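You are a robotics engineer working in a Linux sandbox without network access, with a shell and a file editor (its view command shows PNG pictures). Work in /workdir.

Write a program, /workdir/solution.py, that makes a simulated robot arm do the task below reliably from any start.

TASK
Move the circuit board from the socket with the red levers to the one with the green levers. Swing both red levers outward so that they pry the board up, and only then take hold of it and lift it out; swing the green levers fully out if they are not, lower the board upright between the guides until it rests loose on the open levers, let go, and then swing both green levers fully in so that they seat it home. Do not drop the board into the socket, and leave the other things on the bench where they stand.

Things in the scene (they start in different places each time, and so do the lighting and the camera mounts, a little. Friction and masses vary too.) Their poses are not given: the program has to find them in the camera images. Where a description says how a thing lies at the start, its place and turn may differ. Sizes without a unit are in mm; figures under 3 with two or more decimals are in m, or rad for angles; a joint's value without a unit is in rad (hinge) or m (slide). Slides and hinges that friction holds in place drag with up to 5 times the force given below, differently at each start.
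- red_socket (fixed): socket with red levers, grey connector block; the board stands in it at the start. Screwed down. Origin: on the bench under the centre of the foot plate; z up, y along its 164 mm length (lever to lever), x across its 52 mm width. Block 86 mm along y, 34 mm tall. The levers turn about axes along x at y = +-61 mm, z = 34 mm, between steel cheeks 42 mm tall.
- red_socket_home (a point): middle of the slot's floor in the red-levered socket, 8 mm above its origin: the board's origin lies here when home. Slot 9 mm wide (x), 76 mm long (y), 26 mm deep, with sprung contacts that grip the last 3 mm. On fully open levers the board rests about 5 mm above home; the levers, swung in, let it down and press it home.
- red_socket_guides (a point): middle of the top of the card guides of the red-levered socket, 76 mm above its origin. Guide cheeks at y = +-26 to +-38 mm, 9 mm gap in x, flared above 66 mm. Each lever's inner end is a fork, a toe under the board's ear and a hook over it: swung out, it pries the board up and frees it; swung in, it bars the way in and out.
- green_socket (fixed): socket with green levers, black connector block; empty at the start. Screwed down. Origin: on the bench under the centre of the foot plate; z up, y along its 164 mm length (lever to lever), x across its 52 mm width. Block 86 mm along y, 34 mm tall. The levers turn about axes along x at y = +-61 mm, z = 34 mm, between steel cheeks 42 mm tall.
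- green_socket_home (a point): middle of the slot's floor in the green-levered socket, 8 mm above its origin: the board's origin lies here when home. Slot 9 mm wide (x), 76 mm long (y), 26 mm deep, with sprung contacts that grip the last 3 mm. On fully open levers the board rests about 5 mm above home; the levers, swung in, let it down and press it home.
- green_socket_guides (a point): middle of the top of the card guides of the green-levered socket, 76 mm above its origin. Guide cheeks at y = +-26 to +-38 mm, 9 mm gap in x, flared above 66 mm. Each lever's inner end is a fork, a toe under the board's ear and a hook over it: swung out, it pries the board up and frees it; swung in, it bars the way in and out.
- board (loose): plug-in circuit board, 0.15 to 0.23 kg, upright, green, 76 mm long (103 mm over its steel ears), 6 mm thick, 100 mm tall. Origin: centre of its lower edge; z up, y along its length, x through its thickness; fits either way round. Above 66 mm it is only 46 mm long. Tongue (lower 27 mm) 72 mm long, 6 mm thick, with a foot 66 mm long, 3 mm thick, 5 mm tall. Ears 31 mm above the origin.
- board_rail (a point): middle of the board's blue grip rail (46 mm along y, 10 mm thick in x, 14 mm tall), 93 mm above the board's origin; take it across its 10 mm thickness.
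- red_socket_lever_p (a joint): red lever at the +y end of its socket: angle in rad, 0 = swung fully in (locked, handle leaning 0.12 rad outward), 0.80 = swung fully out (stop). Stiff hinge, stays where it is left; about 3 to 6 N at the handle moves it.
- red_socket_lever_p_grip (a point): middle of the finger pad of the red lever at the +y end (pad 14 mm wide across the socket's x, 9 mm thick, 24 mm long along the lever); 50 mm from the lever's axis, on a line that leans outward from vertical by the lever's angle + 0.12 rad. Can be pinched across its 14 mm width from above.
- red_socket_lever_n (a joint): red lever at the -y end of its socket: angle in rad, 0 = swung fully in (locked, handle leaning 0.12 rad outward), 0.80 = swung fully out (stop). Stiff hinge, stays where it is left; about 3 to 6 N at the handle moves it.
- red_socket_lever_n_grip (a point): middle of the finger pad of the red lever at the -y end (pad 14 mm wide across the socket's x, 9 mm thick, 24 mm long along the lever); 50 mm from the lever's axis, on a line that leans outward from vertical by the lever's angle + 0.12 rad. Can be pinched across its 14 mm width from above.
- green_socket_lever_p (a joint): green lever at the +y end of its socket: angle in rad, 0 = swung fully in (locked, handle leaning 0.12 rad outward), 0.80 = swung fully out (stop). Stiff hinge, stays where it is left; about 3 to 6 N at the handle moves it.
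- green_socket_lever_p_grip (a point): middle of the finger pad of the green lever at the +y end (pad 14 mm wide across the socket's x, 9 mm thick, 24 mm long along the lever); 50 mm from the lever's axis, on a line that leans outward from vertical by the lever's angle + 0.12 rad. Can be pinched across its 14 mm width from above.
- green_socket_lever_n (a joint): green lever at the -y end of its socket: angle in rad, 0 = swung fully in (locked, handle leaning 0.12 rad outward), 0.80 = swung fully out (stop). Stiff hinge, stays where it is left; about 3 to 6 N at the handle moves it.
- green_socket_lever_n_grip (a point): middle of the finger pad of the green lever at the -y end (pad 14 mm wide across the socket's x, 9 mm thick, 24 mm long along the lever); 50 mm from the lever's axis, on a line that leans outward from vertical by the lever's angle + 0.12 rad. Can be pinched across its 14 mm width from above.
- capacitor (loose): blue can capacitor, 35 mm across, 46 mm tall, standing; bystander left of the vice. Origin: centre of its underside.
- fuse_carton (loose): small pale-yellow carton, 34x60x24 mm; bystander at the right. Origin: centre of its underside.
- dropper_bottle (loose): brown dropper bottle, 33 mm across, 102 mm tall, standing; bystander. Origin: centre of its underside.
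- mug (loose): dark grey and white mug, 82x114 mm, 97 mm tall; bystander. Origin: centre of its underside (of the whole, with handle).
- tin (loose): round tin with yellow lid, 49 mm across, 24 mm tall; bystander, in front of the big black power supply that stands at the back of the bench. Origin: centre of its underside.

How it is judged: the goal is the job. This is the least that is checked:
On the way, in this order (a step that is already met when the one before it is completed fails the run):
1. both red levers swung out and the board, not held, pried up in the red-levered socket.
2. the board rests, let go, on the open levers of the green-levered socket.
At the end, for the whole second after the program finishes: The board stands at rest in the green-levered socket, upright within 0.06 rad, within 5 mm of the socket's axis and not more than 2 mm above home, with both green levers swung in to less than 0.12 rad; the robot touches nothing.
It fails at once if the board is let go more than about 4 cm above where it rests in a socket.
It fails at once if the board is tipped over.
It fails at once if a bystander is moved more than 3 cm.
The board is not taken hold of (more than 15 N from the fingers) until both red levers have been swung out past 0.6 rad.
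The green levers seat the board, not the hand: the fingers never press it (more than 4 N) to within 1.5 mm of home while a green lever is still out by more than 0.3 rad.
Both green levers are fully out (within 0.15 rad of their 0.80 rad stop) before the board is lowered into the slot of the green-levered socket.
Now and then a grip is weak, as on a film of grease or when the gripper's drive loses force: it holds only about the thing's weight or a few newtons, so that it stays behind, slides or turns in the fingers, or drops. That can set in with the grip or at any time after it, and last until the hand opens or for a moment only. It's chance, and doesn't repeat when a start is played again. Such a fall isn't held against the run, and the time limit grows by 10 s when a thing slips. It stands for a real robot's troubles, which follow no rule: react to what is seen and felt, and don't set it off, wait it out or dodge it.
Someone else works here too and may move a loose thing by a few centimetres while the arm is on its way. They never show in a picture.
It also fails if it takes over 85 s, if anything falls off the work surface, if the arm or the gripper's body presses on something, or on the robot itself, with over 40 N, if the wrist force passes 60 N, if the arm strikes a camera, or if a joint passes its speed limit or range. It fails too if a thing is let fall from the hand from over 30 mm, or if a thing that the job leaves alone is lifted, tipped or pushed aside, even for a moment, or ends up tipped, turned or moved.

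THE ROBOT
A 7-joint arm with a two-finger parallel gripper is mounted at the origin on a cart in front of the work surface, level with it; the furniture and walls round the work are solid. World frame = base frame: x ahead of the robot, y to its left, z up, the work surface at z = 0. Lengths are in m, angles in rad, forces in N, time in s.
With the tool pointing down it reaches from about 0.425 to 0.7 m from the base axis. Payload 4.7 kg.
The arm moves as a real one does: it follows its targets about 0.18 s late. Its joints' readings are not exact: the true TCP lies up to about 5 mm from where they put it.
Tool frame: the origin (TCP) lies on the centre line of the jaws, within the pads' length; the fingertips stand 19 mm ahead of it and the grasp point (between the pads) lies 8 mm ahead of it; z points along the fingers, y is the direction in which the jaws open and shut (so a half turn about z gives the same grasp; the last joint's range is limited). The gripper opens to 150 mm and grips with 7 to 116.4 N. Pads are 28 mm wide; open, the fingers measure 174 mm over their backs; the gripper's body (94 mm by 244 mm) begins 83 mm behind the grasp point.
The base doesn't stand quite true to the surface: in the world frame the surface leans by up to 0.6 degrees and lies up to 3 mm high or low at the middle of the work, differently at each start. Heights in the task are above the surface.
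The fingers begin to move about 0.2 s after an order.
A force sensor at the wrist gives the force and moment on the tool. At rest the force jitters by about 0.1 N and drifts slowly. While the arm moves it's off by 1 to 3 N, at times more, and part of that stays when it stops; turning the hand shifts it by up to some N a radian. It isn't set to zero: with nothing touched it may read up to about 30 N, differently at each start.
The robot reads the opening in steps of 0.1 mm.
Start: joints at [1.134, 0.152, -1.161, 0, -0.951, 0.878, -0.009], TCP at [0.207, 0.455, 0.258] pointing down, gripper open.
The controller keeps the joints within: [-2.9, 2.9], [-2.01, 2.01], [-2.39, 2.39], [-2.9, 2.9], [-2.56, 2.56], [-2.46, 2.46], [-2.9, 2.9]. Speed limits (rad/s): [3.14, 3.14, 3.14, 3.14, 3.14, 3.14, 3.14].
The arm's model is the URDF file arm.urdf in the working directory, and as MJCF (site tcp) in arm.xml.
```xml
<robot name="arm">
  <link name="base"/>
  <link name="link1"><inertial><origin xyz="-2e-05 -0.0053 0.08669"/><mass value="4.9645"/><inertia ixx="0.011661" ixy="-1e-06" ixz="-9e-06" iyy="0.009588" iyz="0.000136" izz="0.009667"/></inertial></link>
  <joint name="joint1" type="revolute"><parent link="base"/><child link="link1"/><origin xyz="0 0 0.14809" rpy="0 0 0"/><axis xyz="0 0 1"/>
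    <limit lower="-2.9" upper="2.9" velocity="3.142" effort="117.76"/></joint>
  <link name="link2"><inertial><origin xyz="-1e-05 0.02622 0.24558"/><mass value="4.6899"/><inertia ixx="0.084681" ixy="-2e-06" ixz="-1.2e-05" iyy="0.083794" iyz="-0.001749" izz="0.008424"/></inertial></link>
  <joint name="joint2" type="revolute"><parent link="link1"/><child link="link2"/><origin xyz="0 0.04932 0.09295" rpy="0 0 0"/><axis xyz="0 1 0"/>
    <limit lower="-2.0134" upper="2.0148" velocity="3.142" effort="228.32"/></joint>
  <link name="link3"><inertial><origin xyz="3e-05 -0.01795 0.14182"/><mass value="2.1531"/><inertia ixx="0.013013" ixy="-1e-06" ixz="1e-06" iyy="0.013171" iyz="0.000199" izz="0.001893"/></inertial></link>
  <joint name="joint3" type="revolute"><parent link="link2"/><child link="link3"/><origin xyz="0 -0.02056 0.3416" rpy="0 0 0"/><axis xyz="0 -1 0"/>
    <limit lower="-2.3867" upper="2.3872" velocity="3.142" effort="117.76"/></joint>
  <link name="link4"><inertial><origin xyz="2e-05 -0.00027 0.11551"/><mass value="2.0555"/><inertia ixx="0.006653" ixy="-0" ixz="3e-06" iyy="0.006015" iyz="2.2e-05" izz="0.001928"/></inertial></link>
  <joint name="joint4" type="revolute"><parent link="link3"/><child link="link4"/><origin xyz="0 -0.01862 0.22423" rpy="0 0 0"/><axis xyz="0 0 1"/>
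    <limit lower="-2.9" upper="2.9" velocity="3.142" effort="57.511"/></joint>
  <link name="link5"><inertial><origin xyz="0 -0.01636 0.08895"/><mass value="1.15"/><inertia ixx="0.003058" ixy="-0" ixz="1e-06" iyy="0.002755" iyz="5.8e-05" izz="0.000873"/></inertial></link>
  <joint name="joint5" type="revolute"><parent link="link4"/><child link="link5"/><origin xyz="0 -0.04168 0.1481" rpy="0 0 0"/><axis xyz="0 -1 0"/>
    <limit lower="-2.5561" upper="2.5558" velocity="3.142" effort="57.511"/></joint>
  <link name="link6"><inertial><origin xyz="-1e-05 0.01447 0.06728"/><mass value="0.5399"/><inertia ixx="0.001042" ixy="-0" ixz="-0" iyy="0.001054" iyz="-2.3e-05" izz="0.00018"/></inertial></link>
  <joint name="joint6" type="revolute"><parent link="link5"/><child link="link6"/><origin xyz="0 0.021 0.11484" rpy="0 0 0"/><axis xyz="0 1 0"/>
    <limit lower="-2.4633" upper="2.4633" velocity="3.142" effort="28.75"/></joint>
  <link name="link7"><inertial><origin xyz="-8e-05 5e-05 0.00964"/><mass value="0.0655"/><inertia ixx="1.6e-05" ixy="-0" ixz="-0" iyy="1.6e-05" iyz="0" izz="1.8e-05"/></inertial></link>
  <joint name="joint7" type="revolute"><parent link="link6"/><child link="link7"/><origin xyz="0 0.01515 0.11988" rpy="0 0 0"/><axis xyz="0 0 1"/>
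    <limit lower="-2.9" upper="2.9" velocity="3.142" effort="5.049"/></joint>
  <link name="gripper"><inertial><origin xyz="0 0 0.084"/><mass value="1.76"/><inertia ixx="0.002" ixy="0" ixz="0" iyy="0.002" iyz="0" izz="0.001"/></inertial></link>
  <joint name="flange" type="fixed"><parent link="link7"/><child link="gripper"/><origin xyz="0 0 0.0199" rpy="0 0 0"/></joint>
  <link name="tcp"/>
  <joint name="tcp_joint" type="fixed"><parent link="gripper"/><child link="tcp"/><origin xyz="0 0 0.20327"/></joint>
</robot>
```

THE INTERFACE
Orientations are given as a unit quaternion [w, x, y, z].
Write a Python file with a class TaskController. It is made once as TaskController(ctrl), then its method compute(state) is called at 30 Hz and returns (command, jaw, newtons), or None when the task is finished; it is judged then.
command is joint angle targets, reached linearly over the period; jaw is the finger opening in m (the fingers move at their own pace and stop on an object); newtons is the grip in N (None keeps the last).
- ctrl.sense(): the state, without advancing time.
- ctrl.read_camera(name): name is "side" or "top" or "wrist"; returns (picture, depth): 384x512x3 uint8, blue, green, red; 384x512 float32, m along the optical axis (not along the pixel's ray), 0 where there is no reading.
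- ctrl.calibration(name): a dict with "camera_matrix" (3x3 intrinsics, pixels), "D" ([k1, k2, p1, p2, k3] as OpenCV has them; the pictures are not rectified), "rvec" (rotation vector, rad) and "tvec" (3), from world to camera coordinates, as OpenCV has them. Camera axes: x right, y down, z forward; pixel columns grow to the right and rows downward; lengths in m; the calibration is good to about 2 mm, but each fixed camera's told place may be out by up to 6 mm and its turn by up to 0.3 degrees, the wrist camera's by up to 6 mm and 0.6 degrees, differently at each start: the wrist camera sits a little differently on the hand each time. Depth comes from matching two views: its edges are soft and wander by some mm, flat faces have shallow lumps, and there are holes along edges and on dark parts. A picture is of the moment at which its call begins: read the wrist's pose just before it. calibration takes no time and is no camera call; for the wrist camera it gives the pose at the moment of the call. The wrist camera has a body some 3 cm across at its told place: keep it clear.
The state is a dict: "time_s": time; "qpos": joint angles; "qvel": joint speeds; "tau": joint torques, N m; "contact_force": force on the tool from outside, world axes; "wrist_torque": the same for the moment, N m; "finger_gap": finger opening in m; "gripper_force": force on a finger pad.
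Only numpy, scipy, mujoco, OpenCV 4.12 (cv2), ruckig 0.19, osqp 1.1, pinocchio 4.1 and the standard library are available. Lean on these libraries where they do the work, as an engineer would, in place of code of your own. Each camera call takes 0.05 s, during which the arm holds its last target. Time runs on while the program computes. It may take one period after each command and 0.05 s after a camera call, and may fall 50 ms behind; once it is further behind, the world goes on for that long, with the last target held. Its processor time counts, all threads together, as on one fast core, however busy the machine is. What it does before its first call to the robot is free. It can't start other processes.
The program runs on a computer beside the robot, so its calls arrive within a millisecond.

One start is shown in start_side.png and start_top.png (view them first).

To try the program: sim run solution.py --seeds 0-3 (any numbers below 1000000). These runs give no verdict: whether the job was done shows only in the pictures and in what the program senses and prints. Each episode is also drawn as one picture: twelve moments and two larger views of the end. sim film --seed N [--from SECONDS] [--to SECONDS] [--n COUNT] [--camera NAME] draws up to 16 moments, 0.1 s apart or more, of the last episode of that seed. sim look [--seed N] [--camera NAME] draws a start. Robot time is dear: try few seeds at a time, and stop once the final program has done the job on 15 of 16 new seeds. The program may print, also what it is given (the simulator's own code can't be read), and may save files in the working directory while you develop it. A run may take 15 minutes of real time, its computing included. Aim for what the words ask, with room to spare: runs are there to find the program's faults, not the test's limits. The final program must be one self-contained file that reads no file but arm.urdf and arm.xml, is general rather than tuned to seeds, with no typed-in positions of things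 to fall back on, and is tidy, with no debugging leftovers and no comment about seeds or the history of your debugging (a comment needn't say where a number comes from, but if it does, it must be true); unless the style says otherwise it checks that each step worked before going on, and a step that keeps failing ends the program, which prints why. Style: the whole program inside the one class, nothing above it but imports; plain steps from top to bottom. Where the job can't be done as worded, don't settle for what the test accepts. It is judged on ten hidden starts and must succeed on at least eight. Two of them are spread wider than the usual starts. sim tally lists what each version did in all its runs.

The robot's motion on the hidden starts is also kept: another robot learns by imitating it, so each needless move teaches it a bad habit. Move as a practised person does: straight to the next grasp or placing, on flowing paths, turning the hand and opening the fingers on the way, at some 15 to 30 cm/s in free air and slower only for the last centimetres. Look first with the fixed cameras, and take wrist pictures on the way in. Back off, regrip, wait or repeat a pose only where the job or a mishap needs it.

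View /workdir/start_side.png

View /workdir/start_top.png

```bash
cd /workdir; ls -la; cat arm.xml; sim --help; sim run --help; sim look --help; sim film --help; nproc; python3 -V
```

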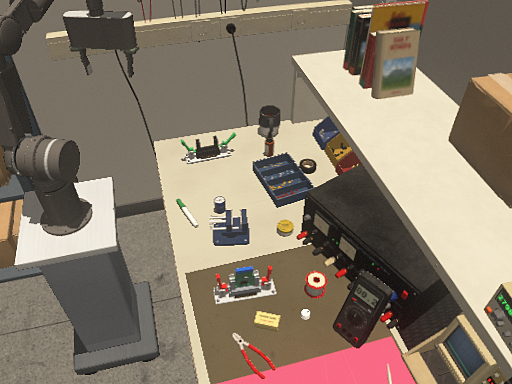

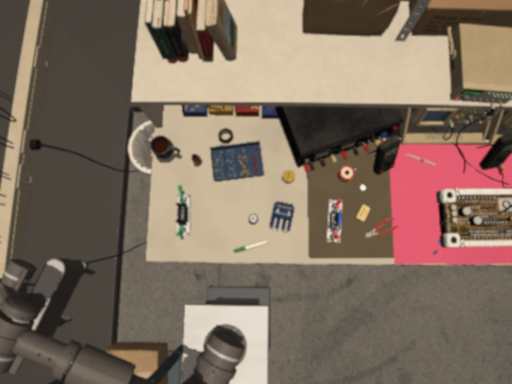

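```text
total 568
drwxr-xr-x  3 agent agent   4096 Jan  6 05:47 .
drwxr-xr-x 23 root  root    4096 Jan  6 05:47 ..
-rw-r--r--  1 agent agent   3478 Jan  1  1970 arm.urdf
-rw-r--r--  1 agent agent   2418 Jan  1  1970 arm.xml
drwxr-xr-x  2 agent agent   4096 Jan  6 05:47 pics
-rw-r--r--  1 agent agent 328670 Jan  1  1970 start_side.png
-rw-r--r--  1 agent agent 226910 Jan  1  1970 start_top.png
<mujoco model="arm">
  <compiler angle="radian" eulerseq="XYZ"/>
  <worldbody>
    <body name="link1" pos="0 0 0.14809" euler="0 0 0">
      <joint name="joint1" axis="0 0 1" range="-2.9 2.9" armature="0.675"/>
      <inertial pos="-2e-05 -0.0053 0.08669" mass="4.9645" fullinertia="0.011661 0.009588 0.009667 -1e-06 -9e-06 0.000136"/>
      <body name="link2" pos="0 0.04932 0.09295" euler="0 0 0">
        <joint name="joint2" axis="0 1 0" range="-2.0134 2.0148" armature="1.33"/>
        <inertial pos="-1e-05 0.02622 0.24558" mass="4.6899" fullinertia="0.084681 0.083794 0.008424 -2e-06 -1.2e-05 -0.001749"/>
        <body name="link3" pos="0 -0.02056 0.3416" euler="0 0 0">
          <joint name="joint3" axis="0 -1 0" range="-2.3867 2.3872" armature="0.522"/>
          <inertial pos="3e-05 -0.01795 0.14182" mass="2.1531" fullinertia="0.013013 0.013171 0.001893 -1e-06 1e-06 0.000199"/>
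          <body name="link4" pos="0 -0.01862 0.22423" euler="0 0 0">
            <joint name="joint4" axis="0 0 1" range="-2.9 2.9" armature="0.102"/>
            <inertial pos="2e-05 -0.00027 0.11551" mass="2.0555" fullinertia="0.006653 0.006015 0.001928 -0 3e-06 2.2e-05"/>
            <body name="link5" pos="0 -0.04168 0.1481" euler="0 0 0">
              <joint name="joint5" axis="0 -1 0" range="-2.5561 2.5558" armature="0.101"/>
              <inertial pos="0 -0.01636 0.08895" mass="1.15" fullinertia="0.003058 0.002755 0.000873 -0 1e-06 5.8e-05"/>
              <body name="link6" pos="0 0.021 0.11484" euler="0 0 0">
                <joint name="joint6" axis="0 1 0" range="-2.4633 2.4633" armature="0.0482"/>
                <inertial pos="-1e-05 0.01447 0.06728" mass="0.5399" fullinertia="0.001042 0.001054 0.00018 -0 -0 -2.3e-05"/>
                <body name="link7" pos="0 0.01515 0.11988" euler="0 0 0">
                  <joint name="joint7" axis="0 0 1" range="-2.9 2.9" armature="0.00786"/>
                  <inertial pos="-8e-05 5e-05 0.00964" mass="0.0655" fullinertia="1.6e-05 1.6e-05 1.8e-05 -0 -0 0"/>
                  <body name="gripper" pos="0 0 0.0199" euler="0 0 0">
                    <inertial pos="0 0 0.084" mass="1.76" diaginertia="0.002 0.002 0.001"/>
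                    <site name="tcp" pos="0 0 0.20327"/>
                  </body>
                </body>
              </body>
            </body>
          </body>
        </body>
      </body>
    </body>
  </worldbody>
</mujoco>usage: sim [-h] {run,look,film,tally} ...

positional arguments:
  {run,look,film,tally}

options:
  -h, --help            show this help message and exit
usage: sim run [-h] [--seeds SEEDS] [--film] program

positional arguments:
  program

options:
  -h, --help     show this help message and exit
  --seeds SEEDS
  --film
usage: sim look [-h] [--seed SEED] [--camera CAMERA]

options:
  -h, --help       show this help message and exit
  --seed SEED
  --camera CAMERA
usage: sim film [-h] [--seed SEED] [--from START] [--to STOP] [--n N]
                [--camera CAMERA]

options:
  -h, --help       show this help message and exit
  --seed SEED
  --from START
  --to STOP
  --n N
  --camera CAMERA
4
Python 3.13.15
```

```bash
cd /workdir; mkdir -p dev data; cat > dev/grab.py <<'E'
import numpy as np, pickle, time, os
class TaskController:
    def __init__(s, ctrl):
        s.c=ctrl
    def compute(s, st):
        d={'st':st}
        for n in ('side','top','wrist'):
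            d[n]=(s.c.calibration(n),)+tuple(s.c.read_camera(n))
            print(n,d[n][0])
        print(st, os.getcwd())
        pickle.dump(d,open('/workdir/data/g_%d.pkl'%int(abs(d['top'][0]['tvec'][0])*1e6),'wb'))
        return None
E
sim run dev/grab.py --seeds 0-5; ls -lat data pics; sim look --seed 1; sim tally
```

```text
seed 0: ran (1.45 s)
  peaks (forces smoothed over 0.04 s; joint_speed as a share of its limit): {'wrist_N': 0.07, 'joint_speed': 0.0}
  printed:
    side {'camera_matrix': array([[438.01399825,   0.        , 250.04821213],
           [  0.        , 438.01399825, 196.50207595],
           [  0.        ,   0.        ,   1.        ]]), 'D': array([-0.08482717,  0.        ,  0.        ,  0.        ,  0.        ]), 'rvec': array([ 2.29085546, -0.34709194,  0.12491171]), 'tvec': array([-0.56885884,  0.09044388,  1.35961861])}
    top {'camera_matrix': array([[360.89181528,   0.        , 258.95243039],
           [  0.        , 360.89181528, 195.21534851],
           [  0.        ,   0.        ,   1.        ]]), 'D': array([-0.05237055,  0.        ,  0.        ,  0.        ,  0.        ]), 'rvec': array([ 2.13029041, -2.12538296,  0.18384239]), 'tvec': array([-0.11722159,  0.57950407,  1.34405752])}
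    wrist {'camera_matrix': array([[277.60680771,   0.        , 254.29514352],
           [  0.        , 277.60680771, 185.45413115],
           [  0.        ,   0.        ,   1.        ]]), 'D': array([-0.03147275,  0.        ,  0.        ,  0.        ,  0.        ]), 'rvec': array([-2.80276918,  0.60635328,  0.09226023]), 'tvec': array([0.00155744, 0.43949328, 0.58065359])}
    {'time_s': 0.0, 'qpos': array([ 1.13415959,  0.15838331, -1.16093107,  0.00445876, -0.95620833,
            0.88057414, -0.00932433]), 'qvel': array([-0.00380579, -0.00114524, -0.00077829, -0.0003831 ,  0.00079254,
            0.0047394 ,  0.00040195]), 'tau': array([-9.18071203e-02, -2.89523309e+01,  3.46471443e+01, -9.42984726e-01,
            2.83443896e+00,  1.46697713e-01,  2.47961854e-02]), 'contact_force': array([  8.46252708,  16.46109795, -27.58484885]), 'wrist_torque': array([ 0.73656746, -0.08893816,  0.171729  ]), 'gripper_force': 0.0, 'finger_gap': 0.15} /workdir
seed 1: ran (1.45 s)
  peaks (forces smoothed over 0.04 s; joint_speed as a share of its limit): {'wrist_N': 0.09, 'joint_speed': 0.0}
  printed:
    side {'camera_matrix': array([[438.01399825,   0.        , 250.04821213],
           [  0.        , 438.01399825, 196.50207595],
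           [  0.        ,   0.        ,   1.        ]]), 'D': array([-0.08482717,  0.        ,  0.        ,  0.        ,  0.        ]), 'rvec': array([ 2.33341533, -0.32631177,  0.11367907]), 'tvec': array([-0.57464941,  0.05892082,  1.37645289])}
    top {'camera_matrix': array([[360.89181528,   0.        , 258.95243039],
           [  0.        , 360.89181528, 195.21534851],
           [  0.        ,   0.        ,   1.        ]]), 'D': array([-0.05237055,  0.        ,  0.        ,  0.        ,  0.        ]), 'rvec': array([ 2.12898801, -2.16932205,  0.16100131]), 'tvec': array([-0.12235631,  0.5492272 ,  1.35342304])}
    wrist {'camera_matrix': array([[277.60680771,   0.        , 254.29514352],
           [  0.        , 277.60680771, 185.45413115],
           [  0.        ,   0.        ,   1.        ]]), 'D': array([-0.03147275,  0.        ,  0.        ,  0.        ,  0.        ]), 'rvec': array([-2.80385997,  0.59913144,  0.09133334]), 'tvec': array([0.0015624 , 0.43923574, 0.58077244])}
    {'time_s': 0.0, 'qpos': array([ 1.13930756,  0.158321  , -1.16094965,  0.00446082, -0.95621867,
            0.88097025, -0.00930067]), 'qvel': array([-1.23203669e-03,  8.86956929e-05,  4.65840870e-03,  3.17208805e-03,
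            1.81550394e-03,  1.70930711e-03,  1.21503133e-03]), 'tau': array([-2.64787128e-01, -2.85503131e+01,  3.46905793e+01, -9.30973372e-01,
            2.95661657e+00,  7.00790689e-02,  2.44674795e-02]), 'contact_force': array([  2.50551335, -15.55301351,  -7.10935353]), 'wrist_torque': array([ 0.01563227, -0.09383436,  0.20082951]), 'gripper_force': 0.0, 'finger_gap': 0.15} /workdir
seed 2: ran (1.45 s)
  peaks (forces smoothed over 0.04 s; joint_speed as a share of its limit): {'wrist_N': 4.38, 'joint_speed': 0.02}
  printed:
    side {'camera_matrix': array([[438.01399825,   0.        , 250.04821213],
           [  0.        , 438.01399825, 196.50207595],
           [  0.        ,   0.        ,   1.        ]]), 'D': array([-0.08482717,  0.        ,  0.        ,  0.        ,  0.        ]), 'rvec': array([ 2.28206073, -0.32505557,  0.12747602]), 'tvec': array([-0.5823389 ,  0.11083777,  1.36774838])}
    top {'camera_matrix': array([[360.89181528,   0.        , 258.95243039],
           [  0.        , 360.89181528, 195.21534851],
           [  0.        ,   0.        ,   1.        ]]), 'D': array([-0.05237055,  0.        ,  0.        ,  0.        ,  0.        ]), 'rvec': array([ 2.09280967, -2.15724828,  0.17163328]), 'tvec': array([-0.11071024,  0.56730926,  1.36939722])}
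    wrist {'camera_matrix': array([[277.60680771,   0.        , 254.29514352],
           [  0.        , 277.60680771, 185.45413115],
           [  0.        ,   0.        ,   1.        ]]), 'D': array([-0.03147275,  0.        ,  0.        ,  0.        ,  0.        ]), 'rvec': array([-2.80065862,  0.60672107,  0.09297629]), 'tvec': array([0.00154889, 0.43930534, 0.57727352])}
    {'time_s': 0.0, 'qpos': array([ 1.13353661,  0.15912645, -1.17168541,  0.00449331, -0.95633138,
            0.874548  , -0.00934076]), 'qvel': array([ 1.25620022e-03, -7.96173236e-03,  2.37003808e-02, -3.00051927e-03,
            4.52697419e-03,  4.85044691e-02, -7.82140696e-05]), 'tau': array([-4.68230127e-02, -2.88309580e+01,  2.27898484e+01, -9.38644003e-01,
            2.72423163e+00,  8.25012930e-02, -4.31844117e-03]), 'contact_force': array([ -0.63096788,  -6.04163253, -23.6353588 ]), 'wrist_torque': array([-0.13073745, -0.31631233,  0.08355172]), 'gripper_force': 0.0, 'finger_gap': 0.15} /workdir
seed 3: ran (1.45 s)
  peaks (forces smoothed over 0.04 s; joint_speed as a share of its limit): {'wrist_N': 4.17, 'joint_speed': 0.02}
  printed:
    side {'camera_matrix': array([[438.01399825,   0.        , 250.04821213],
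           [  0.        , 438.01399825, 196.50207595],
           [  0.        ,   0.        ,   1.        ]]), 'D': array([-0.08482717,  0.        ,  0.        ,  0.        ,  0.        ]), 'rvec': array([ 2.30515136, -0.29062097,  0.16956169]), 'tvec': array([-0.58281637,  0.05827694,  1.36018823])}
    top {'camera_matrix': array([[360.89181528,   0.        , 258.95243039],
           [  0.        , 360.89181528, 195.21534851],
           [  0.        ,   0.        ,   1.        ]]), 'D': array([-0.05237055,  0.        ,  0.        ,  0.        ,  0.        ]), 'rvec': array([ 2.11636817, -2.14392237,  0.17360955]), 'tvec': array([-0.12112402,  0.56127072,  1.36209791])}
    wrist {'camera_matrix': array([[277.60680771,   0.        , 254.29514352],
           [  0.        , 277.60680771, 185.45413115],
           [  0.        ,   0.        ,   1.        ]]), 'D': array([-0.03147275,  0.        ,  0.        ,  0.        ,  0.        ]), 'rvec': array([-2.798833  ,  0.61420434,  0.09410732]), 'tvec': array([0.00155581, 0.43907755, 0.5773814 ])}
    {'time_s': 0.0, 'qpos': array([ 1.12825387,  0.15917098, -1.17164586,  0.00450309, -0.95653452,
            0.87486351, -0.00933249]), 'qvel': array([ 0.00349192, -0.00713105,  0.01936803, -0.00050901,  0.00774606,
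            0.038295  , -0.00050677]), 'tau': array([  0.25645807, -28.90526323,  22.80855847,  -0.91918119,
             2.84754302,   0.26095336,   0.02974624]), 'contact_force': array([ 7.72721678, -0.10817558,  0.57102085]), 'wrist_torque': array([-0.00668192, -0.09699878,  0.05024546]), 'gripper_force': 0.0, 'finger_gap': 0.15} /workdir
seed 4: ran (1.45 s)
  peaks (forces smoothed over 0.04 s; joint_speed as a share of its limit): {'wrist_N': 0.07, 'joint_speed': 0.0}
  printed:
    side {'camera_matrix': array([[438.01399825,   0.        , 250.04821213],
           [  0.        , 438.01399825, 196.50207595],
           [  0.        ,   0.        ,   1.        ]]), 'D': array([-0.08482717,  0.        ,  0.        ,  0.        ,  0.        ]), 'rvec': array([ 2.31730332, -0.31364373,  0.14753522]), 'tvec': array([-0.58912428,  0.07806693,  1.36752623])}
    top {'camera_matrix': array([[360.89181528,   0.        , 258.95243039],
           [  0.        , 360.89181528, 195.21534851],
           [  0.        ,   0.        ,   1.        ]]), 'D': array([-0.05237055,  0.        ,  0.        ,  0.        ,  0.        ]), 'rvec': array([ 2.10059789, -2.16910447,  0.19249199]), 'tvec': array([-0.11903971,  0.58709128,  1.33653887])}
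    wrist {'camera_matrix': array([[277.60680771,   0.        , 254.29514352],
           [  0.        , 277.60680771, 185.45413115],
           [  0.        ,   0.        ,   1.        ]]), 'D': array([-0.03147275,  0.        ,  0.        ,  0.        ,  0.        ]), 'rvec': array([-2.8042644 ,  0.60348074,  0.09155688]), 'tvec': array([0.00155277, 0.44012477, 0.58037684])}
    {'time_s': 0.0, 'qpos': array([ 1.13636876,  0.15831916, -1.16094814,  0.00446182, -0.95619468,
            0.87974341, -0.00931954]), 'qvel': array([-0.00111572, -0.00089206,  0.00110921,  0.00017888,  0.00158496,
           -0.0010716 , -0.00017202]), 'tau': array([-1.74848864e-01, -2.85956102e+01,  3.46572083e+01, -9.42982214e-01,
            2.91227348e+00, -4.54192307e-02, -1.06940320e-02]), 'contact_force': array([-19.14385897,  -1.53101231,  -5.83104776]), 'wrist_torque': array([-0.10586815,  0.5646572 ,  0.22262486]), 'gripper_force': 0.0, 'finger_gap': 0.15} /workdir
seed 5: ran (1.45 s)
  peaks (forces smoothed over 0.04 s; joint_speed as a share of its limit): {'wrist_N': 4.15, 'joint_speed': 0.02}
  printed:
    side {'camera_matrix': array([[438.01399825,   0.        , 250.04821213],
           [  0.        , 438.01399825, 196.50207595],
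           [  0.        ,   0.        ,   1.        ]]), 'D': array([-0.08482717,  0.        ,  0.        ,  0.        ,  0.        ]), 'rvec': array([ 2.28737191, -0.29829342,  0.10858302]), 'tvec': array([-0.56259952,  0.08813489,  1.37708631])}
    top {'camera_matrix': array([[360.89181528,   0.        , 258.95243039],
           [  0.        , 360.89181528, 195.21534851],
           [  0.        ,   0.        ,   1.        ]]), 'D': array([-0.05237055,  0.        ,  0.        ,  0.        ,  0.        ]), 'rvec': array([ 2.10108677, -2.1443349 ,  0.18807215]), 'tvec': array([-0.1201298 ,  0.5719909 ,  1.36255948])}
    wrist {'camera_matrix': array([[277.60680771,   0.        , 254.29514352],
           [  0.        , 277.60680771, 185.45413115],
           [  0.        ,   0.        ,   1.        ]]), 'D': array([-0.03147275,  0.        ,  0.        ,  0.        ,  0.        ]), 'rvec': array([-2.80091228,  0.60379334,  0.09267268]), 'tvec': array([0.00156121, 0.43909617, 0.57736696])}
    {'time_s': 0.0, 'qpos': array([ 1.13549717,  0.15916144, -1.17164051,  0.00450557, -0.95652361,
            0.87487383, -0.0093412 ]), 'qvel': array([-0.00358437, -0.01119466,  0.02203663, -0.00282199,  0.00748017,
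            0.03840225, -0.00208999]), 'tau': array([ -0.10127559, -28.97724217,  22.81822276,  -0.98736253,
             2.81019842,   0.24982694,   0.03570881]), 'contact_force': array([  3.84842055, -19.39122661,  -3.76207931]), 'wrist_torque': array([-1.22590161, -0.08814138, -0.79069082]), 'gripper_force': 0.0, 'finger_gap': 0.15} /workdir
6 run
data:
total 24224
-rw-r--r-- 1 agent agent 4130668 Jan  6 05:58 g_119039.pkl
drwxr-xr-x 2 agent agent    4096 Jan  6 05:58 .
-rw-r--r-- 1 agent agent 4130668 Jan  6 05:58 g_120129.pkl
-rw-r--r-- 1 agent agent 4130668 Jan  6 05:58 g_110710.pkl
-rw-r--r-- 1 agent agent 4130668 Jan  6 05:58 g_121124.pkl
-rw-r--r-- 1 agent agent 4130668 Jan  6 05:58 g_117221.pkl
-rw-r--r-- 1 agent agent 4130668 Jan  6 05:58 g_122356.pkl
drwxr-xr-x 5 agent agent    4096 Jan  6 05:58 ..

pics:
total 8
drwxr-xr-x 5 agent agent 4096 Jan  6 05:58 ..
drwxr-xr-x 2 agent agent 4096 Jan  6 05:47 .
picture: /workdir/pics/look_1.png
version 1, dev/grab.py: 6 runs, on seeds 0-5; peak wrist force 4 N, highest fall 0 mm, largest shift of a thing to be left alone 0 mm
The program as it stands hasn't run.
```

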